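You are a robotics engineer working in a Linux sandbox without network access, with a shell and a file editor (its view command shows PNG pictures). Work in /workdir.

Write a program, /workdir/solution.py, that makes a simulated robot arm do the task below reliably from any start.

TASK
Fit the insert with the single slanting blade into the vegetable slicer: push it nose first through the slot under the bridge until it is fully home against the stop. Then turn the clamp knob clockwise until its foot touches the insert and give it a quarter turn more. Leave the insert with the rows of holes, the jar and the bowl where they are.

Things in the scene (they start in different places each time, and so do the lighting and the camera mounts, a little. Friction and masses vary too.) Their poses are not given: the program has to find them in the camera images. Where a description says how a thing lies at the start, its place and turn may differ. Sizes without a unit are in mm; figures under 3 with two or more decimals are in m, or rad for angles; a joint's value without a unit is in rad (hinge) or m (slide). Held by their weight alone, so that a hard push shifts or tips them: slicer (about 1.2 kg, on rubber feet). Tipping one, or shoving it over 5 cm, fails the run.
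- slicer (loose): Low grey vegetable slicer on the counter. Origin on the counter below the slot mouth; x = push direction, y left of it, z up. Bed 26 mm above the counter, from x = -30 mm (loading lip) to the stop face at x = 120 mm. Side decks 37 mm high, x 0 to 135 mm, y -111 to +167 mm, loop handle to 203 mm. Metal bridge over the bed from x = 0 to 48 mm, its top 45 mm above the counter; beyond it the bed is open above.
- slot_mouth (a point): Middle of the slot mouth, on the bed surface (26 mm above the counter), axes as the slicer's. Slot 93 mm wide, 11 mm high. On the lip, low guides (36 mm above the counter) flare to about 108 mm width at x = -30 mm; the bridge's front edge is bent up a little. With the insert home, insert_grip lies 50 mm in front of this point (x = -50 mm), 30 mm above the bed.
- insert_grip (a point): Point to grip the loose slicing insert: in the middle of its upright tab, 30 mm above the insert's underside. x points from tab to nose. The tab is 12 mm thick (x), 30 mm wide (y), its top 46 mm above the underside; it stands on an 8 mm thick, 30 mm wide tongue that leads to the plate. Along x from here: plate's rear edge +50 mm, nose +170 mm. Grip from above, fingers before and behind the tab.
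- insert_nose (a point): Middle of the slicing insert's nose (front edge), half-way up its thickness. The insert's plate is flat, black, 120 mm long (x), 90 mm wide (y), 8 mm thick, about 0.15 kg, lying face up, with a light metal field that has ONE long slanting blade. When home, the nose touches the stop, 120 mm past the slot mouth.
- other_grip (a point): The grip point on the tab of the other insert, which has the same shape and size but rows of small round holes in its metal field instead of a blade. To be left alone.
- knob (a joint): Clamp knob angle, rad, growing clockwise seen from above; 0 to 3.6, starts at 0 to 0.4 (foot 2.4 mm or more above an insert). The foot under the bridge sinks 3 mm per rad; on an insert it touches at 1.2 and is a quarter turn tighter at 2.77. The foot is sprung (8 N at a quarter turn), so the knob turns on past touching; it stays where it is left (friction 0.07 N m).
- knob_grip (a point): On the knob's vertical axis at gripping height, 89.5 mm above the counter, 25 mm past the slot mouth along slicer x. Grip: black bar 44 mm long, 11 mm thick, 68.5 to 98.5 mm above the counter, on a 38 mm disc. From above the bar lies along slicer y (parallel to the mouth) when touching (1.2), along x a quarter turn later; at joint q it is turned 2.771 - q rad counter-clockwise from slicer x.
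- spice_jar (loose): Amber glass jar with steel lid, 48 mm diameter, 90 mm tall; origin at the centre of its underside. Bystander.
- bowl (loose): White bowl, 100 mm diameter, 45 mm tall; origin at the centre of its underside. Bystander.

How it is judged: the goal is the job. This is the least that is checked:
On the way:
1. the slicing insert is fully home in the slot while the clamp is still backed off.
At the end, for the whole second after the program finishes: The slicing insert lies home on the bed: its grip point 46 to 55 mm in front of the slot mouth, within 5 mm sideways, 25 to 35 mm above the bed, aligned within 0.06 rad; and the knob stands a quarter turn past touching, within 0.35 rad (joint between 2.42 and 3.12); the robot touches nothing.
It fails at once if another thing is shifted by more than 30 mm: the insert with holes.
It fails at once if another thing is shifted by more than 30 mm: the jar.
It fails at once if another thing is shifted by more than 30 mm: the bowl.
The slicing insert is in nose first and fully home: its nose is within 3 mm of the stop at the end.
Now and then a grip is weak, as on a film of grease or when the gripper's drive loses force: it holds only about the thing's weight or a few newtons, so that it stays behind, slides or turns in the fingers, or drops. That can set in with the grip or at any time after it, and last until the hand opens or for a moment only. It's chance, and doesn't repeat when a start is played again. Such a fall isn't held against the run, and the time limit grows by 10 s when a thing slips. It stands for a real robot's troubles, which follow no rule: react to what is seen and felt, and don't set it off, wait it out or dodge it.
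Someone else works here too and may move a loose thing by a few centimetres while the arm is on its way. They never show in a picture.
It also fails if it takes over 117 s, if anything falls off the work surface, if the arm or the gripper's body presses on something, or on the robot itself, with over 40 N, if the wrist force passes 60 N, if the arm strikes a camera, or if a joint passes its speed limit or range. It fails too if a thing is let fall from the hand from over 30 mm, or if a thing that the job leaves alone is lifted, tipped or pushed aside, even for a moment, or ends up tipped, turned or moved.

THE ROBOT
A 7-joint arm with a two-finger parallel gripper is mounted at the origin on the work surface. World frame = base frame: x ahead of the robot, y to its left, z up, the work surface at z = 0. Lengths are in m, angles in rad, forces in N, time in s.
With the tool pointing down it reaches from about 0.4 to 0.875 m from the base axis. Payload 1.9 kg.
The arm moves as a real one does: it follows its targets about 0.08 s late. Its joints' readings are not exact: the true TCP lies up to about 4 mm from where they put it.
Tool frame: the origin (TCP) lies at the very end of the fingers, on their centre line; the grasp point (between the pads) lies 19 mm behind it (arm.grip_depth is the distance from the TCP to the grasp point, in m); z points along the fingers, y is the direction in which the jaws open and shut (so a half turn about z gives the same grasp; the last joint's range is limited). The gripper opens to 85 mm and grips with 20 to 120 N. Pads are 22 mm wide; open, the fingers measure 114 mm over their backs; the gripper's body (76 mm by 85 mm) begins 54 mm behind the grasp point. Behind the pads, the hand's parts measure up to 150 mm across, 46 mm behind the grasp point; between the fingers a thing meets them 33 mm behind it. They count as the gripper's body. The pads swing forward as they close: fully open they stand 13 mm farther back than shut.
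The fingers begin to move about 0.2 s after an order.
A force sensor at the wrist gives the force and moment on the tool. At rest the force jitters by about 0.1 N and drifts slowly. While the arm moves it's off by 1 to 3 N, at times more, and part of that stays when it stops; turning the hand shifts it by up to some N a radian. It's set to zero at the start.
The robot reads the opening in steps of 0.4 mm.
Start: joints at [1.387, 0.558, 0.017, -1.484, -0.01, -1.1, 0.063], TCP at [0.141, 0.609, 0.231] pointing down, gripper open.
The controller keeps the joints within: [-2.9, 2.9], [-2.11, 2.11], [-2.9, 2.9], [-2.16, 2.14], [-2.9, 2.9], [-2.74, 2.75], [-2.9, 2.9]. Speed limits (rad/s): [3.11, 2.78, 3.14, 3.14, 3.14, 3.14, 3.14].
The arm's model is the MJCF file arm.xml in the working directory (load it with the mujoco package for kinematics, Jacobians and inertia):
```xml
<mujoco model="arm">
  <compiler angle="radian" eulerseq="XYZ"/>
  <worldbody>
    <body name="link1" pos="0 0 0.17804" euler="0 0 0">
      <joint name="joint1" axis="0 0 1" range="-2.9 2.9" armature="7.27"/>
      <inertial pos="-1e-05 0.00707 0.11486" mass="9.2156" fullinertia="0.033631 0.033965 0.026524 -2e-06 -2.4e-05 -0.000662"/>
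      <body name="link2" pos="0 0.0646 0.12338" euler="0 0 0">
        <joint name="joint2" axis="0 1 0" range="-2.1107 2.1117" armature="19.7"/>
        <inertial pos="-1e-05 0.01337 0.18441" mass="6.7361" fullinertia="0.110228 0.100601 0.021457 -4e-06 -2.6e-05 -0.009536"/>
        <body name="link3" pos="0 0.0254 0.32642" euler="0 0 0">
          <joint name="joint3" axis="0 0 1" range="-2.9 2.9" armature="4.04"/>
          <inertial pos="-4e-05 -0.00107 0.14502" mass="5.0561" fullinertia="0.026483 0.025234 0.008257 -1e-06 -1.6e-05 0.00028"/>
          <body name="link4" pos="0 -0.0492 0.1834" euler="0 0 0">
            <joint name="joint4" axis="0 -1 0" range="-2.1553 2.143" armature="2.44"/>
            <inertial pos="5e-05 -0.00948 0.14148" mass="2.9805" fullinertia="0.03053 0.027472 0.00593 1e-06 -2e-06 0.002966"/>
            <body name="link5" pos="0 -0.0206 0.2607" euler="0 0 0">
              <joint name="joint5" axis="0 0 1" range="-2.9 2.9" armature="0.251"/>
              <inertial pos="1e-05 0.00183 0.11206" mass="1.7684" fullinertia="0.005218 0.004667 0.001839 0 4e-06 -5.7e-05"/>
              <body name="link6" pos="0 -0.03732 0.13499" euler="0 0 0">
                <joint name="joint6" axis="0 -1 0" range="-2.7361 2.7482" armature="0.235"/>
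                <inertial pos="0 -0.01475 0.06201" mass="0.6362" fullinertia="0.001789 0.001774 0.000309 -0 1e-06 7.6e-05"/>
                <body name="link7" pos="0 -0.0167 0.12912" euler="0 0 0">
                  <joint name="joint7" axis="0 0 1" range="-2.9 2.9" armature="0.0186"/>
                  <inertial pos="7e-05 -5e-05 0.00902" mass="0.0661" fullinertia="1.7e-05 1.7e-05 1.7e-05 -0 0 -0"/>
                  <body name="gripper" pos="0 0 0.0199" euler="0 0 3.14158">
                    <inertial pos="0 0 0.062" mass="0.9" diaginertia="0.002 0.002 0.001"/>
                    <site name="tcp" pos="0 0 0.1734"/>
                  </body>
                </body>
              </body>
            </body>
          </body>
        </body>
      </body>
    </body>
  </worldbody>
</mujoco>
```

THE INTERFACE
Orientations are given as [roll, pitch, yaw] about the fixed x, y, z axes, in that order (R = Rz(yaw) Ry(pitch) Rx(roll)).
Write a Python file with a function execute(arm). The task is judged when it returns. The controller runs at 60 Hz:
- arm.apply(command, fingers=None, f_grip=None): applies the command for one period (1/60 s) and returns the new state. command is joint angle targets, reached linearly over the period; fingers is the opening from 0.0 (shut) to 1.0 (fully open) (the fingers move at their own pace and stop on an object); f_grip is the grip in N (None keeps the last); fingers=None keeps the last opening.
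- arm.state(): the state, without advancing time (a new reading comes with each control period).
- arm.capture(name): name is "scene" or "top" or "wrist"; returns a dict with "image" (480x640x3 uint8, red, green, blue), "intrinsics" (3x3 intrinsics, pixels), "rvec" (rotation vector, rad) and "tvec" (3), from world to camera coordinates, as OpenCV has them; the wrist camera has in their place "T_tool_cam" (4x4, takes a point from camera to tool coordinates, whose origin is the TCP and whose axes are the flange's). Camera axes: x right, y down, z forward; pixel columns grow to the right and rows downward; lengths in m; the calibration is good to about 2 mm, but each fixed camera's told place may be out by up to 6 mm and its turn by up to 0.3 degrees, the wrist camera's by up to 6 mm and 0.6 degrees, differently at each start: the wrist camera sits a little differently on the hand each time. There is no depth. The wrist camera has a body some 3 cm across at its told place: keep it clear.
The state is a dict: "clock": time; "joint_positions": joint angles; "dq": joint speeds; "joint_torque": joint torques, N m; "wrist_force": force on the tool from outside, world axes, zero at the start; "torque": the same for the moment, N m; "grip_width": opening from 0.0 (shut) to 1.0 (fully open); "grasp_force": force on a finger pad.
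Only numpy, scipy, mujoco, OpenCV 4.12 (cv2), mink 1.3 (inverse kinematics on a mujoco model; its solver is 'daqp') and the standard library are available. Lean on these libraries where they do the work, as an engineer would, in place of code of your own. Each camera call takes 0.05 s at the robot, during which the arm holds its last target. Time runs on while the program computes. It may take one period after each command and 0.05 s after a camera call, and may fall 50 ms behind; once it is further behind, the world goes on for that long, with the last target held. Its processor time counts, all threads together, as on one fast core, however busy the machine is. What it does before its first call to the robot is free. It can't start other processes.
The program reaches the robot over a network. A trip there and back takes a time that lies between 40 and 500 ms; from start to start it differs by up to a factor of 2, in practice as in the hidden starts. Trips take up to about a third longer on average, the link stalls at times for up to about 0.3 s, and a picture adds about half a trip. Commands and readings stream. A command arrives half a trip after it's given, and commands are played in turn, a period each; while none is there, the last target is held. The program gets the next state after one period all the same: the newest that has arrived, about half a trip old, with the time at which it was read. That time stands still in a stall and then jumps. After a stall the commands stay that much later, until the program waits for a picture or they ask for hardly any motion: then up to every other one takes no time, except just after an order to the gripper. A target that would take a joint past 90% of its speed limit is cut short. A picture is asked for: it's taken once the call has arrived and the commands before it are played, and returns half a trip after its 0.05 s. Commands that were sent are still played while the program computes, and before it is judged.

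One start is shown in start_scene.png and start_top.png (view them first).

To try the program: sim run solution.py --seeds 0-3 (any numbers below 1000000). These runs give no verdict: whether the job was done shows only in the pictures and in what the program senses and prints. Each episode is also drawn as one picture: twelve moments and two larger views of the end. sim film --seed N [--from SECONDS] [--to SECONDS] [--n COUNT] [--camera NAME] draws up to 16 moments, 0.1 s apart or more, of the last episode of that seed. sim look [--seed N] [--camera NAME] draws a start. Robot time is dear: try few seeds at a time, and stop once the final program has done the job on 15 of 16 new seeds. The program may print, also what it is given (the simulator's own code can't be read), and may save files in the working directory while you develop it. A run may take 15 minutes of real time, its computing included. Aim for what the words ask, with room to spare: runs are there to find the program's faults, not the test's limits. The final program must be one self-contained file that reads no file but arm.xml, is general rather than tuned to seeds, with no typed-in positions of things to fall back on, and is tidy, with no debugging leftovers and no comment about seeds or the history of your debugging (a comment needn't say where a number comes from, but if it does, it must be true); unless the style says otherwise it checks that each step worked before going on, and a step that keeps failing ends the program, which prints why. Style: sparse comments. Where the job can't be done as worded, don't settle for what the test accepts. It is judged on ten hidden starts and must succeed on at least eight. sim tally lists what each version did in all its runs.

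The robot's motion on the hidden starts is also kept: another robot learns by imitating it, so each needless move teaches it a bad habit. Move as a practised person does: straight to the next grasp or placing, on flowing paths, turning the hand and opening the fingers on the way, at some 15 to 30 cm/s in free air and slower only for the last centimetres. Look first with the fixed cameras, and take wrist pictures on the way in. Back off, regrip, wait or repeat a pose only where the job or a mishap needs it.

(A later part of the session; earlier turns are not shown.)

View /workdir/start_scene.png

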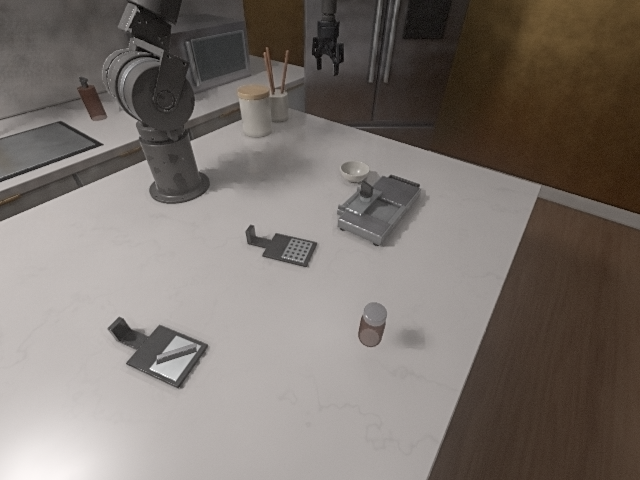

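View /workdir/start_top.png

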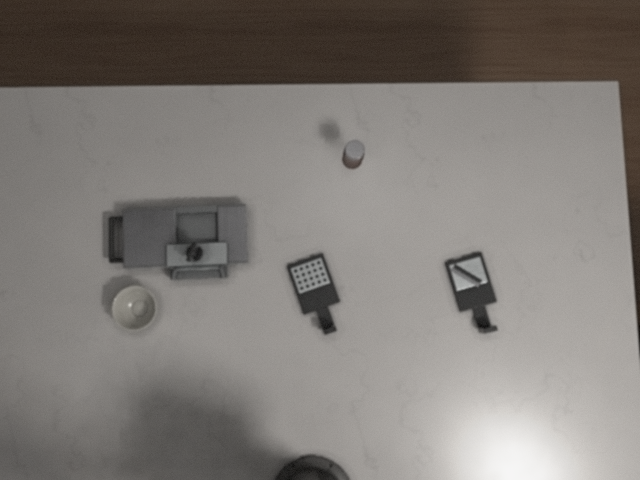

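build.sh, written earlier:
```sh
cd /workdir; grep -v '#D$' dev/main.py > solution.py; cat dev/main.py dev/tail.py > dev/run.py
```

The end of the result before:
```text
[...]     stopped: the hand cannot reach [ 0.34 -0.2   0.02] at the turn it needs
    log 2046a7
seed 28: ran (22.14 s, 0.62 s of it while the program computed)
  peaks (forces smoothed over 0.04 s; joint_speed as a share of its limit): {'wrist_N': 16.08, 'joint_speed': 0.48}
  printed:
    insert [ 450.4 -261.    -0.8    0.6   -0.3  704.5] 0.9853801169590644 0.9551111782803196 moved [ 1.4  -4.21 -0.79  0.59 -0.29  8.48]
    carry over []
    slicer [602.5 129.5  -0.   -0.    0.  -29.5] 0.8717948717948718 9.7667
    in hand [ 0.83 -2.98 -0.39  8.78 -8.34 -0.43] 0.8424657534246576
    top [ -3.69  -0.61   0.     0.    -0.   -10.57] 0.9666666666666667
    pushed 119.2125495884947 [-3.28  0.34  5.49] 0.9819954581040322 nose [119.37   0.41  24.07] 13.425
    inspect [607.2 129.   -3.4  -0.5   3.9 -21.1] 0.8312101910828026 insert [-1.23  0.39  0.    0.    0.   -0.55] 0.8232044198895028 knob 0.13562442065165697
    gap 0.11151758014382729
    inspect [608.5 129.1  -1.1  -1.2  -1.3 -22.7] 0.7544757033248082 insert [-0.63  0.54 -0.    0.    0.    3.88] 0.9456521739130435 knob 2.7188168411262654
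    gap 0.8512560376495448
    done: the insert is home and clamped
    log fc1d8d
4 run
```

```bash
cd /workdir && cat -n dev/main.py
```

```bash
cd /workdir && cat dev/feas.py dev/build.sh dev/fault.py dev/tail.py; sim tally
```

```text
     1	"""Fit the slicing insert into the slicer and clamp it with the knob."""
     2	import collections
     3	import copy
     4	import itertools
     5	
     6	import cv2
     7	import mink
     8	import mujoco
     9	import numpy as np
    10	from scipy import fft
    11	from scipy.spatial.transform import Rotation
    12	
    13	cv2.setNumThreads(1)
    14	
    15	MM = 1e-3
    16	DT = 1 / 60
    17	
    18	
    19	class Failure(Exception):
    20	    """Ends the program."""
    21	
    22	
    23	class Mishap(Exception):
    24	    """A step went wrong and can be tried again."""
    25	
    26	
    27	# ---------------------------------------------------------------- frames
    28	
    29	def frame(p=(0, 0, 0), yaw=0.0, pitch=0.0, roll=0.0):
    30	    T = np.eye(4)
    31	    T[:3, :3] = Rotation.from_euler("xyz", [roll, pitch, yaw]).as_matrix()
    32	    T[:3, 3] = p
    33	    return T
    34	
    35	
    36	def twist(x):
    37	    T = np.eye(4)
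    38	    T[:3, :3] = Rotation.from_rotvec(x[3:]).as_matrix()
    39	    T[:3, 3] = x[:3]
    40	    return T
    41	
    42	
    43	def offset(A, B):
    44	    """Translation and rotation vector of B in the frame A."""
    45	    D = inv(A) @ B
    46	    return np.r_[D[:3, 3], Rotation.from_matrix(D[:3, :3]).as_rotvec()]
    47	
    48	
    49	def place(T, points):
    50	    return np.asarray(points) @ T[:3, :3].T + T[:3, 3]
    51	
    52	
    53	def heading(T):
    54	    return np.arctan2(T[1, 0], T[0, 0])
    55	
    56	
    57	inv = np.linalg.inv
    58	
    59	
    60	# ---------------------------------------------------------------- shapes (mm)
    61	
    62	def box(x0, x1, y0, y1, z0, z1):
    63	    return np.array([[x0, y0, z0], [x1, y1, z1]]) * MM
    64	
    65	
    66	def corners(b):
    67	    return np.array([[x, y, z] for x in b[:, 0] for y in b[:, 1] for z in b[:, 2]])
    68	
    69	
    70	def chain(points, z, closed=True):
    71	    p = [np.array([x, y, z]) * MM for x, y in points]
    72	    return list(zip(p, p[1:] + p[:closed]))
    73	
    74	
    75	def rim(x0, x1, y0, y1, z):
    76	    return chain([(x0, y0), (x1, y0), (x1, y1), (x0, y1)], z)
    77	
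    78	
    79	def circle(radius, z):
    80	    turn = np.linspace(0, 2 * np.pi, 12, endpoint=False)
    81	    return chain(radius * np.c_[np.cos(turn), np.sin(turn)], z)
    82	
    83	
    84	def outline(b, eye):
    85	    """The edges of a box that form its silhouette from the point eye."""
    86	    facing = np.array([eye < b[0], eye > b[1]])
    87	    edges = []
    88	    for k in range(3):
    89	        i, j = (k + 1) % 3, (k + 2) % 3
    90	        for u, v in np.ndindex(2, 2):
    91	            if facing[u, i] != facing[v, j]:
    92	                ends = b.copy()
    93	                ends[:, i], ends[:, j] = b[u, i], b[v, j]
    94	                edges.append(ends)
    95	    return edges
    96	
    97	
    98	def sample(edges, step):
    99	    points, tangents = [], []
   100	    for a, b in edges:
   101	        length = np.linalg.norm(b - a)
   102	        n = max(1, round(length / step))
   103	        points.append(a + np.outer((np.arange(n) + 0.5) / n, b - a))
   104	        tangents.append(np.tile((b - a) / length, (n, 1)))
   105	    return np.vstack(points), np.vstack(tangents)
   106	
   107	
   108	def hidden(points, eye, boxes):
   109	    ray = eye - points + 1e-9
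   110	    blocked = np.zeros(len(points), bool)
   111	    for lo, hi in boxes:
   112	        t0, t1 = (lo - points) / ray, (hi - points) / ray
   113	        enter = np.maximum(np.minimum(t0, t1).max(1), 0)
   114	        leave = np.minimum(np.maximum(t0, t1).min(1), 1)
   115	        blocked |= leave - enter > 0.002
   116	    return blocked
   117	
   118	
   119	class Shape:
   120	    """Fixed lines, plus solids whose silhouettes count as edges, plus boxes that only hide."""
   121	
   122	    def __init__(self, lines, solids=(), screens=(), level=0.0, step=3 * MM):
   123	        self.lines, self.solids, self.screens = list(lines), list(solids), list(screens)
   124	        self.level, self.step = level, step
   125	
   126	    def edges(self, eye):
   127	        lines = self.lines + [e for b in self.solids for e in outline(b, eye)]
   128	        points, tangents = sample(lines, self.step)
   129	        seen = ~hidden(points, eye, self.solids + self.screens)
   130	        for b in self.solids:
   131	            touching = ((points > b[0] - 1e-6) & (points < b[1] + 1e-6)).all(1)
   132	            for c in self.solids:
   133	                if c is not b:
   134	                    seen &= ~(touching & ((points > c[0] - 1e-6) & (points < c[1] + 1e-6)).all(1))
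   135	        return points[seen], tangents[seen]
   136	
   137	
   138	# The insert's frame lies on its underside, below the middle of the tab. Its boxes are drawn in for the rounded edges.
   139	NOSE = 170 * MM
   140	INSERT_BODY = [box(50.3, 169.7, -44.7, 44.7, 1, 7), box(-5.7, 50.3, -14.7, 14.7, 1, 7), box(-5.7, 5.7, -14.7, 14.7, 7, 45)]
   141	FIELD = rim(100, 160.5, -37.5, 37.5, 8.3)
   142	BLADE = chain([(100, -19), (106.5, -26.5), (160, 23), (153.5, 30.3)], 8.4)
   143	INSERT = Shape(FIELD + BLADE, INSERT_BODY, level=8 * MM)
   144	INSERT_FIELD = Shape(FIELD, step=1.5 * MM)
   145	PLAN = chain([(0, 15), (50, 15), (50, 45), (170, 45), (170, -45), (50, -45), (50, -15), (0, -15)], 8, False)
   146	ANY_INSERT = Shape(PLAN + FIELD, level=8 * MM)
   147	
   148	BED, STOP = 26 * MM, 120 * MM
   149	TIGHT = 2.771  # knob angle a quarter turn past touching, with the bar along the slicer's x
   150	KNOB_AXIS = np.array([25, 0, 0]) * MM
   151	BRIDGE = box(0, 48, -66.5, 66.5, 37, 45)
   152	OVERHEAD = [BRIDGE, box(-11, 0, -47, 47, 37, 43), box(4, 46, -21, 21, 60, 98.5)]
   153	SLICER = Shape(
   154	    rim(0, 135, -111, 167, 37) + rim(0, 47.5, -66.5, 66.5, 45)
   155	    + chain([(48, 47.3), (120, 47.3), (120, -47.3), (48, -47.3)], 37, False)
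   156	    + [e for x in (4, 131) for y in ((46.5, 167), (-111, -46.5)) for e in chain(zip((x, x), y), 37, False)],
   157	    screens=OVERHEAD[::2], level=40 * MM, step=4 * MM)
   158	STOP_TOP = Shape(rim(120, 135, -44, 44, 37)[1::2], step=1.5 * MM)
   159	KNOB = Shape(circle(19, 66), [box(-21.7, 21.7, -5.2, 5.2, 68.5, 98.2)], level=98.5 * MM, step=1.5 * MM)
   160	JAR_LID = Shape(circle(24, 90), level=90 * MM)
   161	
   162	
   163	def pads(width):
   164	    """The finger pads in the tool frame at an opening in mm."""
   165	    tip = np.sqrt(57.5 ** 2 - (width / 2 - 5.5) ** 2) - 57.24
   166	    y = width / 2
   167	    return [box(-11, 11, y, y + 6.5, tip - 37.5, tip), box(-11, 11, -y - 6.5, -y, tip - 37.5, tip)]
   168	
   169	
   170	# ---------------------------------------------------------------- vision
   171	
   172	class View:
   173	    """A picture with its camera pose and a mask of the pixels that the robot leaves free."""
   174	
   175	    def __init__(self, shot, pose):
   176	        self.grey = np.sqrt(cv2.cvtColor(shot["image"], cv2.COLOR_RGB2GRAY).astype(np.float32) / 255)
   177	        self.K = np.array(shot["intrinsics"])
   178	        self.pose = pose
   179	        self.free = np.zeros(self.grey.shape, np.uint8)
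   180	        self.free[4:-4, 4:-4] = 1
   181	
   182	    def project(self, points):
   183	        p = place(inv(self.pose), points) @ self.K.T
   184	        return p[..., :2] / np.maximum(p[..., 2:], 0.01)
   185	
   186	    def cover(self, points):
   187	        hull = cv2.convexHull(self.project(points).round().astype(np.int32))
   188	        cv2.fillConvexPoly(self.free, hull, 0)
   189	
   190	    def without(self, T, boxes):
   191	        view = copy.copy(self)
   192	        view.free = self.free.copy()
   193	        for b in boxes:
   194	            view.cover(place(T, corners(b)))
   195	        return view
   196	
   197	    def read(self, image, uv, mode=cv2.INTER_LINEAR):
   198	        return cv2.remap(image, uv.astype(np.float32), None, mode)
   199	
   200	
   201	def search(view, shape, centre, half, yaws, cell, count=1):
   202	    """Best level poses of a shape within half of centre, by matching edge directions in a plan view."""
   203	    points, tangents = sample(shape.lines, cell / 2)
   204	    middle = (points.min(0) + points.max(0)) / 2 * [1, 1, 0]
   205	    points = points - middle
   206	    r = int(np.linalg.norm(points[:, :2], axis=1).max() / cell) + 2
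   207	    nx, ny = (np.broadcast_to(half, 2) / cell).astype(int) + r
   208	    xs, ys = np.meshgrid(np.arange(-2 * nx, 2 * nx + 1), np.arange(-2 * ny, 2 * ny + 1))
   209	    origin = np.r_[centre[:2], shape.level] + place(frame(yaw=np.mean(yaws)), middle)
   210	    uv = view.project(origin + np.dstack([xs, ys, 0 * xs]) * cell / 2)
   211	    plan = cv2.GaussianBlur(view.read(view.grey, uv), (0, 0), 1.2)[::2, ::2]
   212	    free = cv2.erode(view.read(view.free, uv, cv2.INTER_NEAREST), np.ones((7, 7)))[::2, ::2]
   213	    g = cv2.Sobel(plan, -1, 1, 0) + 1j * cv2.Sobel(plan, -1, 0, 1)
   214	    field = free * g ** 2 / (np.abs(g) ** 2 + 0.12 ** 2)
   215	    size = [fft.next_fast_len(n) for n in field.shape]
   216	    spectrum = fft.fft2(field.astype(np.complex64), size)
   217	    scores = []
   218	    for yaw in yaws:
   219	        R = frame(yaw=yaw)
   220	        col, row = (place(R, points)[:, :2] / cell + r).round().astype(int).T
   221	        t = place(R, tangents)
   222	        template = np.zeros(size, np.complex64)
   223	        np.add.at(template, (row, col), (t[:, 1] - 1j * t[:, 0]) ** 2 / len(points))
   224	        score = fft.ifft2(spectrum * fft.fft2(template).conj()).real
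   225	        scores.append(score[:2 * (ny - r) + 1, :2 * (nx - r) + 1])
   226	    scores = np.array(scores)
   227	    found = []
   228	    for _ in range(count):
   229	        k, row, col = np.unravel_index(scores.argmax(), scores.shape)
   230	        p = origin * [1, 1, 0] + np.array([col + r - nx, row + r - ny, 0]) * cell
   231	        found.append((frame(p, yaws[k]) @ frame(-middle), scores[k, row, col]))
   232	        gap = int(0.06 / cell)
   233	        scores[:, max(row - gap, 0):row + gap, max(col - gap, 0):col + gap] = -1
   234	    return found
   235	
   236	
   237	def match_edges(view, shape, T, reach):
   238	    """For each visible edge point: pixels to the image edge across it, that edge's strength, and the Jacobian."""
   239	    points, tangents = shape.edges(place(inv(T), view.pose[:3, 3]))
   240	    uv = view.project(place(T, points))
   241	    along = view.project(place(T, points + tangents * 1e-4)) - uv
   242	    along /= np.linalg.norm(along, axis=1, keepdims=True) + 1e-12
   243	    normal = along[:, ::-1] * [1, -1]
   244	    keep = view.read(view.free, uv[None], cv2.INTER_NEAREST)[0] > 0
   245	    if keep.sum() < 8:
   246	        return np.zeros(0), np.zeros(0), np.zeros((0, 6))
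   247	    points, uv, along, normal = points[keep], uv[keep], along[keep], normal[keep]
   248	    steps = np.arange(-2 * reach - 3, 2 * reach + 4) / 2
   249	    line = uv[:, None] + steps[:, None] * normal[:, None]
   250	    profile = sum(view.read(view.grey, line + k * along[:, None]) for k in (-2, -1, 0, 1, 2)) / 5
   251	    slope = np.abs(profile[:, 4:] + profile[:, 3:-1] - profile[:, 1:-3] - profile[:, :-4]) / 3
   252	    before, here, after = slope[:, :-2], slope[:, 1:-1], slope[:, 2:]
   253	    steps = steps[3:-3]
   254	    merit = np.sqrt(here) * (here >= before) * (here >= after) * np.exp(-0.7 * (steps / reach) ** 2)
   255	    best = np.arange(len(uv)), merit.argmax(1)
   256	    a, b, c = before[best], here[best], after[best]
   257	    miss = steps[best[1]] + 0.25 * np.clip((c - a) / (2 * b - a - c + 1e-6), -1, 1)
   258	    to_camera = inv(view.pose) @ T
   259	    p = place(to_camera, points)
   260	    row = np.c_[normal, -(normal * p[:, :2]).sum(1) / p[:, 2]] * view.K[0, 0] / p[:, 2:] @ to_camera[:3, :3]
   261	    return miss, b * (merit[best] > 0), np.c_[row, np.cross(points, row)]
   262	
   263	
   264	def fit(view, shape, T, spread, reaches=(6, 4, 3, 2, 2)):
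   265	    """Refine a pose on the image edges, within spread of T. Also returns the share of edge points that agree."""
   266	    start, stiffness, agree = T, np.diag(1 / np.square(spread)), 0.0
   267	    for reach in reaches:
   268	        miss, strength, J = match_edges(view, shape, T, reach)
   269	        if not len(miss):
   270	            return start, 0.0
   271	        drift, x = offset(start, T), np.zeros(6)
   272	        for scale in np.geomspace(reach, max(reach / 5, 0.5), 5):
   273	            w = 0.3 * np.minimum(strength / 0.04, 1) ** 2 / (1 + ((miss - J @ x) / scale) ** 2) ** 2
   274	            x = np.linalg.solve(J.T * w @ J + stiffness, J.T @ (w * miss) - stiffness @ drift)
   275	        T = T @ twist(x)
   276	        agree = np.mean((np.abs(miss - J @ x) < 1.2) & (strength > 0.012))
   277	    return T, agree
   278	
   279	
   280	LEVEL = np.array([0.01, 0.01, 1e-5, 1e-5, 1e-5, 0.1])
   281	NEAR_LEVEL = np.array([0.01, 0.01, 0.003, 0.004, 0.004, 0.1])
   282	IN_HAND = np.array([0.002, 0.005, 0.005, 0.02, 0.02, 0.01])
   283	LOOSE = np.array([0.01, 0.01, 0.01, 0.1, 0.1, 0.1])
   284	
   285	
   286	def calibrate_wrist(shot, width):
   287	    """The wrist camera's true place on the hand, from the outline of the pads."""
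   288	    told = np.array(shot["T_tool_cam"])
   289	    view, lines = View(shot, np.eye(4)), []
   290	    for side, pad in zip((1, -1), pads(width)):
   291	        y, tip = np.abs(pad[:, 1]).min() / MM, pad[1, 2] / MM
   292	        ends = [[(11, y + 1.5, tip - 3.8), (11, y + 6, tip - 3.8)], [(7, y, tip), (-7, y, tip)],
   293	                [(-10.9, y, tip - 5), (-10.9, y, tip - 26)], [(11, y + 6.5, tip - 5), (11, y + 6.5, tip - 34)]]
   294	        lines += list(np.array(ends) * [MM, side * MM, MM])
   295	    shape = Shape([place(inv(told), e) for e in lines], step=0.7 * MM)
   296	    spread = np.r_[[4 * MM] * 3, [0.005] * 3]
   297	    starts = [frame([x, y, 0]) for x in (-3 * MM, 3 * MM) for y in (-3 * MM, 3 * MM)]
   298	    T, agree = max((fit(view, shape, T, spread, (12, 8, 4, 2)) for T in starts), key=lambda f: f[1])
   299	    return told @ inv(T), agree
   300	
   301	
   302	def locate(view, shape, guess, spread, half=0.06, turn=0.4):
   303	    """Find a thing that may have been moved a little from guess."""
   304	    yaws = heading(guess) + np.arange(-turn, turn + 0.01, 0.04)
   305	    T, _ = search(view, shape, guess[:3, 3], half, yaws, 2.5 * MM)[0]
   306	    pixel = np.linalg.norm(view.pose[:3, 3] - T[:3, 3]) / view.K[0, 0]
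   307	    return fit(view, shape, T, spread, (round(2 + 3 * MM / pixel), round(2 + MM / pixel), 3, 2, 2))
   308	
   309	
   310	def blade_score(view, T):
   311	    """How much of the contrast inside the metal field runs along the blade: near 1 for it, near 0 for holes."""
   312	    xs, ys = np.meshgrid(np.arange(106, 155), np.arange(-31, 32))
   313	    uv = view.project(place(T, np.dstack([xs, ys, 0 * xs + 8]) * MM))
< truncated lines 314-648 >
   649	        return place(inv(self.slicer) @ tool @ self.held, [NOSE, 0, 0])
   650	
   651	    def in_mouth(self, insert):
   652	        x, y, z = place(inv(self.slicer) @ insert, [NOSE, 0, 0])
   653	        return x > -30 * MM and abs(y) < 15 * MM and abs(z - BED) < 8 * MM
   654	
   655	    def move_insert(self, path, blend, alarm=lambda: False, drift=None):
   656	        robot = self.robot
   657	
   658	        def holding():
   659	            if robot.width > TAB_THICKNESS - 3 * MM:
   660	                self.insert = robot.pose @ self.held
   661	                return True
   662	            return False
   663	
   664	        hand = [(T @ inv(self.held), speed) for T, speed in path]
   665	        done = robot.move(hand, blend, lambda: not holding() or alarm(), drift=drift)
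   666	        if not holding():
   667	            raise Mishap("the insert slipped out of the fingers")
   668	        return done
   669	
   670	    def pick(self):
   671	        robot, first = self.robot, self.first_place is None
   672	        guess = levelled(self.insert, robot.floor)
   673	        above = raised(guess @ frame([0.015 if first else 0.04, 0, 0]) @ GRIP, LOOK_HEIGHT if first else 0.145)
   674	        if robot.target[2, 3] > 0.1:
   675	            robot.opening, rise = WIDE, []
   676	        else:
   677	            rise = [raised(robot.target, 0.1)]
   678	        route = rise + sweep(([robot.target] + rise)[-1], above)
   679	        robot.move([(T, FAST) for T in route], 0.6, each=self.open_when_clear)
   680	
   681	        view = robot.wrist_view()
   682	        T, agree = locate(view, INSERT, guess, NEAR_LEVEL) if first else self.locate_fallen(view, guess)
   683	        print('insert', show(T), agree, blade_score(view, T), 'moved', offset(guess, T) * 1e3) #D
   684	        self.unseen = agree < 0.5 or not (self.in_mouth(T) or blade_score(view, T) > 0.4)
   685	        if self.unseen:
   686	            raise Mishap("the insert with the blade is not below the hand")
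   687	        self.insert = T
   688	        if first:
   689	            self.first_place = T
   690	            robot.floor = self.slicer[2, 3] = T[2, 3]
   691	        if self.in_mouth(T) and place(inv(self.slicer), T[:3, 3])[0] > -0.08:
   692	            robot.opening = NARROW
   693	        if not robot.grasp(T @ GRIP, TAB_THICKNESS, pace=0.4 if self.in_mouth(T) else 1.0):
   694	            raise Mishap("the fingers missed the tab")
   695	        # The pads square the tab up and centre it between them.
   696	        self.held = inv(GRIP)
   697	        self.held[[0, 2], 3] = (inv(robot.pose) @ T)[[0, 2], 3]
   698	        print('closed', robot.width, robot.state['clock'], show(inv(self.held))) #D
   699	
   700	    def locate_fallen(self, view, guess):
   701	        """After a mishap the insert may lie flat, lean on something or be part of the way into the slot."""
   702	        flat = []
   703	        if clearance(guess, self.slicer[:3, 3]) < 0.03:
   704	            slicer, agree = locate(view, SLICER, self.slicer, NEAR_LEVEL, 0.03, 0.12)
   705	            print('slicer by wrist', show(slicer), agree) #D
   706	            if agree > 0.6:
   707	                self.slicer = slicer
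   708	                flat.append(locate_in_slot(view, slicer))
   709	            view = view.without(self.slicer, OVERHEAD)
   710	        flat.append(locate(view, INSERT, guess, NEAR_LEVEL))
   711	        T, agree = locate_tilted(view, guess)
   712	        print('fallen', [(show(a), b) for a, b in flat + [(T, agree)]]) #D
   713	        return max(flat + [(T, agree - 0.1)], key=lambda f: f[1])
   714	
   715	    def carry(self):
   716	        """Bring the insert to wait in front of the slot, nose down a little if the arm is short of room."""
   717	        start = self.robot.target @ self.held
   718	        lean = np.clip((0.41 - np.hypot(*(self.slicer @ by_nose(WAITING, 0))[:2, 3])) / 0.4, 0, 0.12)
   719	        waiting = self.slicer @ by_nose(WAITING, 0.052, lean)
   720	        if self.in_mouth(start):
   721	            depth = self.nose(self.robot.target)[0]
   722	            out = [(self.slicer @ by_nose(x, *SLIDING), NEAR) for x in np.linspace(depth, min(depth, -0.02), 4)]
   723	            self.move_insert(out + [(waiting, NEAR)], 0.3)
   724	            return
   725	        x, y, z = self.nose(self.robot.target)
   726	        clear = []
   727	        if -0.036 < x < 0.02 and abs(y) < 0.1 and z < 0.015:  # under the lip: draw it out before lifting
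   728	            start = frame(self.slicer[:3, :3] @ [-0.042 - x, 0, 2 * MM]) @ start
   729	            clear = [(start, NEAR)]
   730	        if np.linalg.norm((start - waiting)[:2, 3]) < 0.04:
   731	            route = [raised(start, 0.042)]
   732	        else:
   733	            route = sweep(start, waiting, 2.5, 10)
   734	            height = self.carry_height(route)
   735	            route = [raised(start, height - 0.02)] + [raised(T, height) for T in route[:-1]]
   736	            if height > CARRY_HEIGHT:
   737	                route.append(raised(waiting, height - 0.02))
   738	        self.move_insert(clear + [(T, FAST) for T in route + [waiting]], 0.5)
   739	
   740	    def carry_height(self, route):
   741	        tall = (self.jar, 0.024, 0.09), (place(self.slicer, KNOB_AXIS), 0.022, 0.099)
   742	        near = [top for point, radius, top in tall if min(clearance(T, point) for T in route) < radius + 0.025]
   743	        print('carry over', near) #D
   744	        return max([CARRY_HEIGHT] + [top + 0.02 for top in near])
   745	
   746	    def aim(self):
   747	        """Check the hold, then measure insert and slot in one top picture so that the camera's errors cancel."""
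   748	        robot = self.robot
   749	        wrist, top = robot.wrist_view(), robot.top_view()
   750	        expected = robot.pose @ self.held
   751	        if robot.width < TAB_THICKNESS / 2:
   752	            self.insert = expected
   753	            raise Mishap("the insert slipped out of the fingers")
   754	        self.slicer, agree = locate(top, SLICER, levelled(self.slicer, robot.floor), LEVEL)
   755	        print('slicer', show(self.slicer), agree, robot.state['clock']) #D
   756	        if agree < 0.35:
   757	            raise Failure("the slicer is no longer in the top picture")
   758	
   759	        T, agree = locate_in_hand(wrist, expected)
   760	        _, _, slide, roll, pitch, _ = offset(expected, T)
   761	        print('in hand', offset(expected, T) * 1e3, agree) #D
   762	        if agree < 0.4:
   763	            raise Failure("the wrist picture does not show how the insert lies in the fingers")
   764	        if slide < -4.5 * MM or abs(roll) > 0.05 or abs(pitch) > 0.06:
   765	            self.held = inv(robot.pose) @ T
   766	            self.put_down()
   767	            raise Mishap("the insert moved in the fingers")
   768	
   769	        seen, _ = fit(top, INSERT, expected, LEVEL, (8, 6, 4, 3, 2))
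   770	        seen, agree = fit(top, INSERT_FIELD, seen, LEVEL, (3, 2, 2, 2, 2, 2))
   771	        print('top', offset(expected, seen) * 1e3, agree) #D
   772	        if agree < 0.5:
   773	            raise Failure("the top picture does not show the insert in the hand")
   774	        self.held = inv(robot.pose) @ seen
   775	        return WAITING
   776	
   777	    def put_down(self):
   778	        robot = self.robot
   779	        start = robot.target @ self.held
   780	        spot = self.slicer @ by_nose(WAITING - 0.005, 0)
   781	        taken = min(clearance(spot, p) for p in place(self.other, sample(PLAN, 0.01)[0])) < 0.02
   782	        if taken or robot.joints_for(spot @ GRIP, robot.q) is None:
   783	            spot = self.first_place
   784	            route = sweep(start, spot, 0.4)
   785	            route = [raised(T, self.carry_height(route)) for T in route]
   786	        else:
   787	            route = []
   788	        self.move_insert([(T, FAST) for T in route] + [(raised(spot, robot.floor + 0.03), 0.15),
   789	                                                       (raised(spot, robot.floor + 0.003), 0.06)], 0.3)
   790	
   791	    def push(self, depth):
   792	        """Slide the insert in from the given depth until the stop is felt; False if it jams before."""
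   793	        robot, axes = self.robot, self.slicer[:3, :3]
   794	        rest, width, least, reached = robot.force, robot.width, np.inf, depth
   795	        loads = collections.deque([np.zeros(3)], 4)
   796	
   797	        def blocked():
   798	            nonlocal least, reached
   799	            loads.append((robot.force - rest) @ axes)
   800	            along, side, up = np.mean(loads, 0)
   801	            reached = self.nose(robot.pose)[0]
   802	            if reached > STOP - 6 * MM:
   803	                least = min(least, -along)
   804	            friction = 0.3 * (abs(side) + max(up, 0))
   805	            return -along > min(JAM_FORCE + friction, least + STOP_FORCE) or robot.width > width + 2.5 * MM
   806	
   807	        def give_way():
   808	            # Lifting the bridge would take the weight off the slicer's feet, so the bed is the side to lean on.
   809	            _, side, up = np.mean(loads, 0)
   810	            landed = reached > -18 * MM
   811	            rise = np.interp(up, [-1.2, 0.5, 5, 11], [-float(landed), 0, 0, 1])
   812	            return axes @ [0, np.interp(side, [-3.5, -1, 1, 3.5], [-1, 0, 0, 1]), rise] * GIVE / robot.lag
   813	
   814	        # Forces arrive late, so each speed is set by how far the slicer may be shoved before the arm can stop.
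   815	        entering, sliding, creeping = np.array([16, 28, 2]) * MM / (robot.lag + 0.1)
   816	        marks = [(-0.016, 0.06), (0.015, entering)] + [(x, sliding) for x in np.linspace(0.035, STOP - 0.009, 4)]
   817	        marks = [m for m in marks + [(STOP - 0.0025, 0.03)] if m[0] > depth] + [(STOP + 0.006, creeping)]
   818	        path = [(by_nose(depth, *SLIDING), 0.04) if depth > 0 else (by_nose(-0.024, BED + 0.012, 0.02), 0.1)]
   819	        path += [(by_nose(x, *SLIDING), speed) for x, speed in marks]
   820	        if self.move_insert([(self.slicer @ T, speed) for T, speed in path], 0.25, blocked, give_way):
   821	            robot.wait(robot.lag, blocked)
   822	        print('pushed', reached * 1e3, np.mean(loads, 0), least, 'nose', self.nose(robot.pose) * 1e3, robot.state['clock']) #D
   823	        return reached > STOP - 6 * MM
   824	
   825	    def find_insert_again(self):
   826	        robot = self.robot
   827	        robot.release(max(NARROW, robot.width + 6 * MM))
   828	        if self.unseen:
   829	            aside = raised(frame(yaw=0.5) @ robot.target, 0.2)
   830	            robot.move([(T, FAST) for T in sweep(robot.target, aside)], 0.6)
   831	        elif self.in_mouth(self.insert):
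   832	            return
   833	        top = robot.top_view()
   834	        yaws = heading(self.insert) + np.arange(-1.2, 1.25, 0.08)
   835	        for T, _ in search(top, ANY_INSERT, self.insert[:3, 3], 0.2, yaws, 4 * MM, 3):
   836	            T, agree = fit(top, INSERT, raised(T, robot.floor), LEVEL, (3, 2, 2))
   837	            print('again', show(T), _, agree, blade_score(top, T)) #D
   838	            if agree > 0.55 and blade_score(top, T) > 0.65:
   839	                self.insert = T
   840	                return
   841	
   842	    def on_knob(self, q, height):
   843	        return self.slicer @ frame(KNOB_AXIS + [0, 0, height], TIGHT - q) @ HAND_DOWN
   844	
   845	    def open_when_clear(self, _):
   846	        if self.robot.target[2, 3] > 0.085:
   847	            self.robot.opening = max(WIDE, self.robot.opening)
   848	
   849	    def rise_over_knob(self):
   850	        path = [(raised(self.robot.target, LOOK_HEIGHT), 0.18), (self.on_knob(self.knob, 0.14), FAST)]
   851	        self.robot.move(path, 0.4, each=self.open_when_clear)
   852	
   853	    def inspect(self):
   854	        """From above the knob: update the slicer's pose and the knob's angle, and tell whether the insert is home."""
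   855	        view = self.robot.wrist_view()
   856	        self.slicer, slicer_agrees = locate(view, SLICER, self.slicer, NEAR_LEVEL)
   857	        self.knob, knob_agrees = knob_angle(view, self.slicer, self.knob)
   858	        T, agree = locate_in_slot(view, self.slicer)
   859	        print('inspect', show(self.slicer), slicer_agrees, 'insert', offset(self.slicer @ by_nose(STOP, BED), T) * 1e3, agree, 'knob', self.knob) #D
   860	        if slicer_agrees < 0.45 or knob_agrees < 0.45:
   861	            raise Failure("the slicer and its knob are not below the hand")
   862	        if agree < 0.5:
   863	            return False
   864	        self.insert = T
   865	        print('gap', gap_to_stop(view, self.slicer, T) * 1e3) #D
   866	        return gap_to_stop(view, self.slicer, T) < 2 * MM
   867	
   868	    def turn_knob(self):
   869	        robot = self.robot
   870	        rest_up, rest_moment = robot.force[2], np.array(robot.state["torque"])
   871	
   872	        def slipping():
   873	            if abs(robot.width - BAR_THICKNESS) > 4 * MM:
   874	                return True
   875	            self.knob += heading(inv(self.on_knob(self.knob, 0)) @ robot.pose)
   876	            return False
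   877	
   878	        def give_way():
   879	            # Side loads are read from the moment, which drifts far less than the force as the hand turns.
   880	            mx, my, _ = robot.state["torque"] - rest_moment
   881	            side = np.interp([-my, mx], [-1.5, -0.3, 0.3, 1.5], [-1, 0, 0, 1])
   882	            return np.r_[side, np.interp(robot.force[2] - rest_up, [8, 20], [0, 0.5])] * GIVE / robot.lag
   883	
   884	        # The bar is turned between the pads without squeezing, which would press the slicer down and wedge it.
   885	        if robot.grasp(self.on_knob(self.knob, BAR_GRIP_HEIGHT), BAR_THICKNESS, closed=BAR_THICKNESS + 0.5 * MM):
   886	            path = [(self.on_knob(q, BAR_GRIP_HEIGHT), FAST) for q in np.linspace(self.knob, TIGHT, 7)[1:]]
   887	            if robot.move(path, 0.4, slipping, drift=give_way):
   888	                self.knob = TIGHT
   889	        robot.release(max(WIDE, robot.width + 10 * MM))
   890	        self.rise_over_knob()
   891	        if not self.inspect():
   892	            raise Failure("the insert is no longer home")
   893	        if abs(self.knob - TIGHT) > 0.15:
   894	            raise Mishap(f"the knob stands at {self.knob:.2f} rad")
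   895	
   896	
   897	def execute(arm):
   898	    try:
   899	        Job(arm).run()
   900	        print("done: the insert is home and clamped")
   901	    except Failure as failure:
   902	        print(f"stopped: {failure}")
   903	def show(T): return np.r_[T[:3, 3] * 1e3, Rotation.from_matrix(T[:3, :3]).as_euler('xyz') * 1e3].round(1) #D
   904	np.set_printoptions(precision=2, suppress=True, linewidth=160) #D
```

```text
from util import *
import main
from main import *
rng=np.random.default_rng(0)
class A:
    def __init__(s): s.q=np.array([1.387,.558,.017,-1.484,-.01,-1.1,.063]);s.Q=[]
    def state(s): return dict(joint_positions=s.q,clock=len(s.Q)/60,grip_width=.14,wrist_force=np.zeros(3),grasp_force=0)
    def apply(s,q,**k): s.q=q.copy();s.Q.append(s.q);return s.state()
main.print=lambda *a: H.append(a[1]) if a[0]=='carry height' else None
H=[];res=[]
for n in range(int(sys.argv[1])):
    while 1:
        sx,sy=rng.uniform(.5,.73),rng.uniform(.02,.33)
        if .545<np.hypot(sx,sy)<.73: break
    while 1:
        ix,iy=rng.uniform(.35,.56),rng.uniform(-.43,-.01)
        if .42<np.hypot(ix,iy)<.62 and iy<sy-.2: break
    a=A();j=Job(a);r=j.robot;j.slicer=frame([sx,sy,0],rng.uniform(-.08,.5));I=frame([ix,iy,0],rng.uniform(-.55,.7));j.jar=np.array([rng.uniform(.69,.8),rng.uniform(-.15,-.03),0]);j.held=inv(GRIP)
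    st='view'
    try:
        r.move([(T,FAST) for T in sweep(r.target,raised(I@frame([.015,0,0])@GRIP,.115))],.6);st='grasp';r.move([(I@GRIP,.15)]);st='carry';j.carry();st='push';j.push(WAITING);st='knob';j.rise_over_knob()
        r.move([(j.on_knob(0,.077),.15)]);r.move([(j.on_knob(q,.077),FAST) for q in np.linspace(0,TIGHT,7)[1:]])
        Q=np.array(a.Q);res.append(np.r_[np.abs(np.diff(Q,axis=0)).max()*60,np.abs(np.diff(Q,2,axis=0)).max()*3600,Q[:,2].min(),Q[:,2].max(),Q[:,3].min(),Q[:,6].min(),len(Q)/60])
    except Failure as e: print(st,show(j.slicer)[[0,1,5]],show(I)[[0,1,5]])
res=np.array(res);print(len(res),res.min(0),res.max(0),np.median(res,0),np.unique(H,return_counts=True))
cd /workdir; grep -v '#D$' dev/main.py > solution.py; cat dev/main.py dev/tail.py > dev/run.py

_step=Robot.step;_init=Job.__init__;F={'t':None}
def _ji(s,arm): _init(s,arm);s.robot.job=s
Job.__init__=_ji
def _st(s):
    j=s.job
    if F['t'] is None and j.held is not None:
        n=j.nose(s.target)
        if TRIG(j,s,n): F['t']=0;print('FAULT',s.state['clock'],n)
    if F['t'] is not None and F['t']<DUR:
        F['t']+=1;s.state=s.arm.apply(s.q,fingers=OPEN/85,f_grip=60)
    else: _step(s)
Robot.step=_st


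_execute = execute
class _Rec:
    def __init__(s, arm): s.arm=arm; s.log=[]; s.shots=[]
    def state(s): return s.arm.state()
    def apply(s, q, fingers=None, f_grip=None):
        r=s.arm.apply(q, fingers=fingers, f_grip=f_grip); s.log.append((np.array(q), fingers, r)); return r
    def capture(s, n):
        r=s.arm.capture(n); s.shots.append((n, r, s.arm.state(), len(s.log))); return r
def execute(arm):
    import pickle, hashlib
    r=_Rec(arm)
    try: _execute(r)
    finally:
        h=hashlib.md5(np.array(r.shots[0][1]['tvec']).tobytes()).hexdigest()[:6]
        pickle.dump((r.log, r.shots), open(f'/workdir/data/r_{h}.pkl','wb')); print('log', h)
versions 1-3: 4 runs
version 4, dev/run.py: 7 runs, on seeds 1-7; peak wrist force 2 N, highest fall 0 mm, largest shift of a thing to be left alone 0 mm
version 5, dev/run.py: 4 runs, on seeds 1-4; peak wrist force 20 N, highest fall 0 mm, largest shift of a thing to be left alone 0 mm
version 6, dev/run.py: 4 runs, on seeds 3,5-7; peak wrist force 19 N, highest fall 31 mm, largest shift of a thing to be left alone 0 mm
version 7, dev/fa.py: 1 runs, on seeds 8; peak wrist force 20 N, highest fall 0 mm, largest shift of a thing to be left alone 0 mm
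version 8, dev/fb.py: 1 runs, on seeds 9; peak wrist force 13 N, highest fall 0 mm, largest shift of a thing to be left alone 0 mm
version 9, dev/run.py: 4 runs, on seeds 10-13; peak wrist force 32 N, highest fall 0 mm, largest shift of a thing to be left alone 0 mm
version 10, dev/run.py: 1 runs, on seeds 12; peak wrist force 40 N, highest fall 0 mm, largest shift of a thing to be left alone 0 mm
version 11, dev/fa.py: 1 runs, on seeds 14; peak wrist force 18 N, highest fall 0 mm, largest shift of a thing to be left alone 0 mm
version 12, dev/fc.py: 1 runs, on seeds 15; peak wrist force 56 N, highest fall 0 mm, largest shift of a thing to be left alone 0 mm
version 13, dev/fd.py: 1 runs, on seeds 4; peak wrist force 39 N, highest fall 67 mm, largest shift of a thing to be left alone 3 mm
version 14, dev/run.py: 1 runs, on seeds 12; peak wrist force 17 N, highest fall 1 mm, largest shift of a thing to be left alone 0 mm
version 15, dev/run.py: 4 runs, on seeds 21,23,27-28; peak wrist force 16 N, highest fall 0 mm, largest shift of a thing to be left alone 0 mm
The program as it stands hasn't run.
```

```bash
cd /workdir && sed -n 314,650p dev/main.py
```

```text
    patch = cv2.GaussianBlur(view.read(view.grey, uv), (0, 0), 1.5)
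    free = cv2.erode(view.read(view.free, uv, cv2.INTER_NEAREST), np.ones((9, 9)))
    g = free * (cv2.Sobel(patch, -1, 1, 0) + 1j * cv2.Sobel(patch, -1, 0, 1)) ** 2
    dx, dy, _ = BLADE[1][1] - BLADE[1][0]
    return -(g.sum() * np.exp(-2j * np.arctan2(dy, dx))).real / (np.abs(g).sum() + 1e-9)


def best_fit(view, starts, spread):
    return max((fit(view, INSERT, T, spread, (16, 12, 8, 5, 3, 2, 2)) for T in starts), key=lambda f: f[1])


def locate_tilted(view, guess):
    """Find the insert when either end of it may rest on something."""
    starts, tilted = [], copy.copy(view)
    for tail, nose in itertools.product((0, 12 * MM, 26 * MM, 40 * MM), repeat=2):
        plane = guess @ frame([0, 0, tail], pitch=np.arcsin((tail - nose) / NOSE))
        tilted.pose = inv(plane) @ view.pose
        T, score = search(tilted, INSERT, np.zeros(3), 0.05, np.arange(-0.3, 0.31, 0.06), 3 * MM)[0]
        starts.append((score, plane @ T))
    starts.sort(key=lambda s: -s[0])
    return best_fit(view, [T @ frame(roll=roll) for _, T in starts[:4] for roll in (-0.12, 0, 0.12)], LOOSE)


def locate_in_hand(view, expected):
    T, agree = best_fit(view, [expected], IN_HAND)
    if agree < 0.6:
        slips = itertools.product((0, -0.008, -0.016, -0.024), (0, 0.12, 0.24), (-0.15, 0, 0.15))
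        starts = [expected @ frame([0, 0, 0.03 + z], 0, pitch, roll) @ frame([0, 0, -0.03]) for z, pitch, roll in slips]
        slipped, better = best_fit(view, starts, LOOSE)
        if better > agree + 0.15:
            return slipped, better
    return T, agree


def edge_merit(view, shape, T):
    miss, strength, _ = match_edges(view, shape, T, 4)
    return np.sum(np.minimum(strength / 0.06, 1) * np.exp(-miss ** 2 / 12)) / (len(miss) + 20)


def by_nose(x, z, pitch=0.0):
    """The insert's pose in the slicer's frame with the lower edge of its nose at x and z."""
    return frame([x, 0, z], pitch=pitch) @ frame([-NOSE, 0, 0])


def locate_in_slot(view, slicer):
    view = view.without(slicer, OVERHEAD)
    T = max((slicer @ by_nose(x, BED) for x in np.arange(STOP, 0.03, -3 * MM)), key=lambda T: edge_merit(view, INSERT, T))
    return fit(view, INSERT, T, LEVEL, (6, 4, 3, 2, 2))


def gap_to_stop(view, slicer, insert):
    """Measured between the metal field and the stop's top, which lie close together and at nearly one height."""
    view = view.without(slicer, OVERHEAD)
    face, _ = fit(view, INSERT_FIELD, insert, LEVEL, (4, 3, 2))
    stop, _ = fit(view, STOP_TOP, slicer, LEVEL * [1, 1e-3, 1, 1, 1, 1e-3], (3, 2))
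    return STOP - place(inv(stop) @ face, [NOSE, 0, 0])[0]


def knob_angle(view, slicer, expected):
    """The knob's joint value; the bar looks the same every half turn, so the one nearest to expected."""
    def pose(q):
        return slicer @ frame(KNOB_AXIS, TIGHT - q)

    q = max(expected + np.arange(-1.5, 1.55, 0.1), key=lambda q: edge_merit(view, KNOB, pose(q)))
    T, agree = fit(view, KNOB, pose(q), LEVEL * [0.1, 0.1, 1, 1, 1, 1], (6, 4, 3, 2))
    print('   knob', q, offset(pose(q), T) * 1e3, agree) #D
    return q - offset(pose(q), T)[5], agree


# ---------------------------------------------------------------- motion

FAST, NEAR, TURN_RATE = 0.28, 0.08, 1.5
STROKE, GRIP_FORCE = 85 * MM, 60
HAND_DOWN = frame(roll=np.pi)


class Robot:
    def __init__(self, arm):
        self.model = mujoco.MjModel.from_xml_path("arm.xml")
        self.data, self.config = mujoco.MjData(self.model), mink.Configuration(self.model)
        self.reach = mink.FrameTask("tcp", "site", 1.0, 0.3)
        self.posture = mink.PostureTask(self.model, [0, 0, 1e-3, 0, 0, 0, 0])
        self.planning_limit = mink.ConfigurationLimit(self.model, 1.0, 0.06)
        self.running_limit = mink.ConfigurationLimit(self.model, 1.0, 0.02)
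        self.arm, self.state = arm, arm.state()
        self.q = np.array(self.state["joint_positions"])
        self.opening = STROKE
        self.mount, self.lag = None, 0.3
        self.floor = 0.0  # the counter's height according to the joint readings

    @property
    def width(self):
        return self.state["grip_width"] * STROKE

    @property
    def force(self):
        return np.array(self.state["wrist_force"])

    @property
    def target(self):
        return self.tool(self.q)

    @property
    def pose(self):
        return self.tool(self.state["joint_positions"])

    def tool(self, q):
        self.data.qpos[:] = q
        mujoco.mj_kinematics(self.model, self.data)
        T = np.eye(4)
        T[:3, :3], T[:3, 3] = self.data.site("tcp").xmat.reshape(3, 3), self.data.site("tcp").xpos
        return T

    def solve(self, T, q, swivel, limit, rounds):
        self.config.update(q)
        self.reach.set_target(mink.SE3.from_matrix(T))
        self.posture.set_target(np.full(7, swivel))
        for _ in range(rounds):
            dq = mink.solve_ik(self.config, [self.reach, self.posture], 1.0, "daqp", 1e-8, limits=[limit])
            self.config.integrate_inplace(dq * min(1, 0.3 / (np.abs(dq).max() + 1e-9)), 1.0)
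            if np.abs(dq).max() < 2e-3:
                break
        return self.config.q.copy()

    def joints_for(self, T, q):
        """Joints for a tool pose, swivelling the elbow only as far as the limits demand; None if out of reach."""
        q = self.solve(T, q, 0.0, self.planning_limit, 20)
        return q if np.abs(offset(T, self.tool(q))).max() < 2 * MM else None

    def plan(self, path):
        """Times and rows of x, y, z, roll, pitch, yaw and elbow swivel for a path of (tool pose, speed) pairs."""
        def row(T, q):
            return np.r_[T[:3, 3], Rotation.from_matrix((T @ HAND_DOWN)[:3, :3]).as_euler("xyz"), q[2]]

        q, times, rows = self.q, [0.0], [row(self.target, self.q)]
        for T, speed in path:
            before, q = q, self.joints_for(T, q)
            if q is None:
                raise Failure(f"the hand cannot reach {T[:3, 3].round(3)} at the turn it needs")
            rows.append(row(T, q))
            rows[-1][5] = np.unwrap([rows[-2][5], rows[-1][5]])[1]
            change = rows[-1] - rows[-2]
            times.append(times[-1] + max(np.linalg.norm(change[:3]) / speed, np.abs(change[3:6]).max() / TURN_RATE,
                                         np.abs(q - before).max() / 1.8, 1e-3))
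        return np.array(times), np.array(rows)

    def move(self, path, blend=0.4, alarm=None, each=None, drift=None):
        """Follow a path with rounded corners. Brakes and returns False on alarm().
        each() is told the time left; drift() gives a velocity that is laid over the path."""
        times, rows = self.plan(path)
        window = np.hanning(int(blend / DT) + 2)
        clock = np.arange(-len(window), times[-1] / DT + len(window)) * DT
        track = np.array([np.convolve(np.interp(clock, times, c), window / window.sum(), "valid") for c in rows.T]).T
        at, rate, alarmed, shift = 2.0, 1.0, False, np.zeros(3)
        while at < len(track) - 1 and rate > 0:
            at = min(at + rate, len(track) - 1)
            i = min(int(at), len(track) - 2)
            x, y, z, roll, pitch, yaw, swivel = track[i] + (at - i) * (track[i + 1] - track[i])
            if drift:
                shift += drift() * DT
            T = frame(shift + [x, y, z], yaw, pitch, roll) @ HAND_DOWN
            self.q = self.solve(T, self.q, swivel, self.running_limit, 2)
            if each and not alarmed:
                each((len(track) - at) * DT)
            self.step()
            alarmed = alarmed or bool(alarm and alarm())
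            rate -= alarmed * DT / 0.15
        return not alarmed

    def step(self):
        self.state = self.arm.apply(self.q, fingers=self.opening / STROKE, f_grip=GRIP_FORCE)

    def wait(self, patience, done=lambda: False):
        for _ in range(round(patience / DT)):
            if done():
                return True
            self.step()
        return False

    def capture(self, name):
        shot = self.arm.capture(name)
        before, self.state = self.state, self.arm.state()
        self.lag = (self.lag + np.clip(self.state["clock"] - before["clock"], 0.15, 0.8)) / 2
        return shot

    def wrist_view(self):
        self.wait(0.08)
        view = View(self.capture("wrist"), self.pose @ self.mount)
        y, tip = self.width / MM / 2, pads(self.width / MM)[0][1, 2] / MM
        for part in (box(-11.5, 11.5, y - 1, y + 13, tip - 40, tip), box(-18, 18, y - 3, y + 16, -70, tip - 33),
                     box(-8, 8, y, y + 32, -70, tip - 40), box(-18, 18, 0, 70, -90, -72)):
            for side in (1, -1):
                view.cover(place(self.pose, corners(part) * [1, side, 1]))
        return view

    def top_view(self):
        shot = self.capture("top")
        view = View(shot, frame([0, 0, self.floor]) @ inv(twist(np.r_[np.ravel(shot["tvec"]), np.ravel(shot["rvec"])])))
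        y = self.width / MM / 2 + 15
        view.cover(place(self.pose, np.r_[corners(box(-40, 40, -68, 68, -170, -70)), corners(box(-14, 14, -y, y, -70, 0))]))
        joints, disc = self.data.xpos[1:], np.array([a for a, _ in circle(60, 0)])
        for a, b in zip(joints, joints[1:]):
            view.cover(np.r_[a + disc, b + disc])
        return view

    def grasp(self, T, thickness, closed=0.0, pace=1.0):
        """Come down along the fingers onto T and shut them to closed; tells whether they end at that thickness."""
        rest, widths = self.force[2], []

        def shut_on_arrival(left):
            if left < 0.25:
                self.opening = closed

        def bumped():
            return self.opening > closed and self.force[2] - rest > 10

        def stopped():
            widths.append((self.state["clock"], self.width))
            earlier = [w for t, w in widths if t < self.state["clock"] - 0.07]
            pressing = self.state["grasp_force"] > 2 or self.width < thickness + 2 * MM
            return pressing and earlier and abs(earlier[-1] - self.width) < 0.3 * MM

        path = [(T @ frame([0, 0, -0.045]), 0.18), (T @ frame([0, 0, -0.015]), 0.13 * pace), (T, NEAR * pace)]
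        if not self.move(path, 0.3, bumped, shut_on_arrival):
            return False
        self.wait(3.0, stopped)
        return abs(self.width - thickness) < 3 * MM

    def release(self, opening):
        self.opening, clear = opening, min(self.width + 4 * MM, opening - 2 * MM)
        if not self.wait(3.0, lambda: self.width > clear and self.state["grasp_force"] < 1):
            raise Failure("the fingers do not open")


def raised(T, height):
    T = T.copy()
    T[2, 3] = max(T[2, 3], height)
    return T


def levelled(T, height):
    return frame([T[0, 3], T[1, 3], height], heading(T))


def sweep(A, B, early=1.0, count=8):
    """Poses on an arc about the base from A to B; with early > 1 the radius changes sooner."""
    a, b = complex(*A[:2, 3]), complex(*B[:2, 3])
    poses = []
    for u in np.arange(1, count + 1) / count:
        T = A @ twist(offset(A, B) * u)
        p = (abs(b) + (abs(a) - abs(b)) * (1 - u) ** early) * np.exp(1j * (np.angle(a) + np.angle(b / a) * u))
        T[:2, 3] = p.real, p.imag
        poses.append(T)
    return poses


# ---------------------------------------------------------------- the job

GRIP = frame([0, 0, 19.5 * MM], np.pi / 2) @ HAND_DOWN
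TAB_THICKNESS, BAR_THICKNESS = 12 * MM, 11 * MM
WIDE, NARROW = 42 * MM, 28 * MM  # beside the knob only the narrow opening keeps the knuckles clear of it
LOOK_HEIGHT, CARRY_HEIGHT, BAR_GRIP_HEIGHT = 0.115, 0.075, 0.077
WAITING = -45 * MM
SLIDING = BED - 2 * MM, 0.017  # nose height and pitch that keep the nose lightly on the bed
JAM_FORCE, STOP_FORCE = 3.0, 2.0
GIVE = 1.2 * MM  # the most the hand gives way to a force before it can feel the result
COUNTER_MIDDLE, COUNTER_HALF = np.array([0.55, 0, 0]), (0.3, 0.55)


def clearance(insert, point):
    """Distance in plan from a point to the rectangle around the insert."""
    x, y, _ = place(inv(insert), point)
    return np.hypot(max(-x, x - NOSE, 0), max(abs(y) - 45 * MM, 0))


class Job:
    def __init__(self, arm):
        self.robot = Robot(arm)
        self.slicer = self.insert = self.other = self.jar = None
        self.held = None  # the insert's pose in the tool frame
        self.knob = 0.2
        self.first_place, self.unseen = None, False

    def run(self):
        self.survey()
        self.retry("fitting the insert", self.fit_insert, self.find_insert_again)
        self.retry("turning the knob", self.turn_knob, lambda: None)

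    @staticmethod
    def retry(name, step, recover):
        for attempt in range(6):
            try:
                if attempt:
                    recover()
                return step()
            except Mishap as mishap:
                print(f"{name}: {mishap}")
        raise Failure(f"{name} kept failing")

    def survey(self):
        robot = self.robot
        top = robot.top_view()
        robot.mount, agree = calibrate_wrist(robot.capture("wrist"), STROKE / MM)
        print('calib', agree, robot.lag) #D
        if agree < 0.6:
            raise Failure("the wrist camera does not show the finger pads")
        T, _ = search(top, SLICER, COUNTER_MIDDLE, COUNTER_HALF, np.arange(-1.5, 1.55, 0.06), 5 * MM)[0]
        self.slicer, agree = fit(top, SLICER, T, LEVEL, (3, 2, 2))
        found = search(top, ANY_INSERT, COUNTER_MIDDLE, COUNTER_HALF, np.arange(-1.6, 1.65, 0.1), 5 * MM, 2)
        self.other, self.insert = sorted((fit(top, INSERT, T, LEVEL, (3, 2, 2))[0] for T, _ in found),
                                         key=lambda T: blade_score(top, T))
        self.jar = search(top, JAR_LID, COUNTER_MIDDLE, COUNTER_HALF, [0], 3 * MM)[0][0][:3, 3]
        print('survey', show(self.slicer), agree, show(self.insert), blade_score(top, self.insert)) #D
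        if agree < 0.4 or blade_score(top, self.insert) < 0.5:
            raise Failure("the slicer or the insert with the blade is not in the top picture")

    def fit_insert(self):
        self.pick()
        depth = self.nose(self.robot.target)[0] if self.in_mouth(self.insert) else WAITING
        for _ in range(3):
            if depth < 15 * MM:
                self.carry()
                depth = self.aim()
            if self.push(depth):
                break
            print("the insert jammed; drawing it back")
            depth = WAITING
        else:
            raise Failure("the insert keeps jamming in the slot")
        self.robot.release(NARROW)
        self.rise_over_knob()
        if not self.inspect():
            raise Mishap("the insert is not home")

    def nose(self, tool):
        return place(inv(self.slicer) @ tool @ self.held, [NOSE, 0, 0])
```

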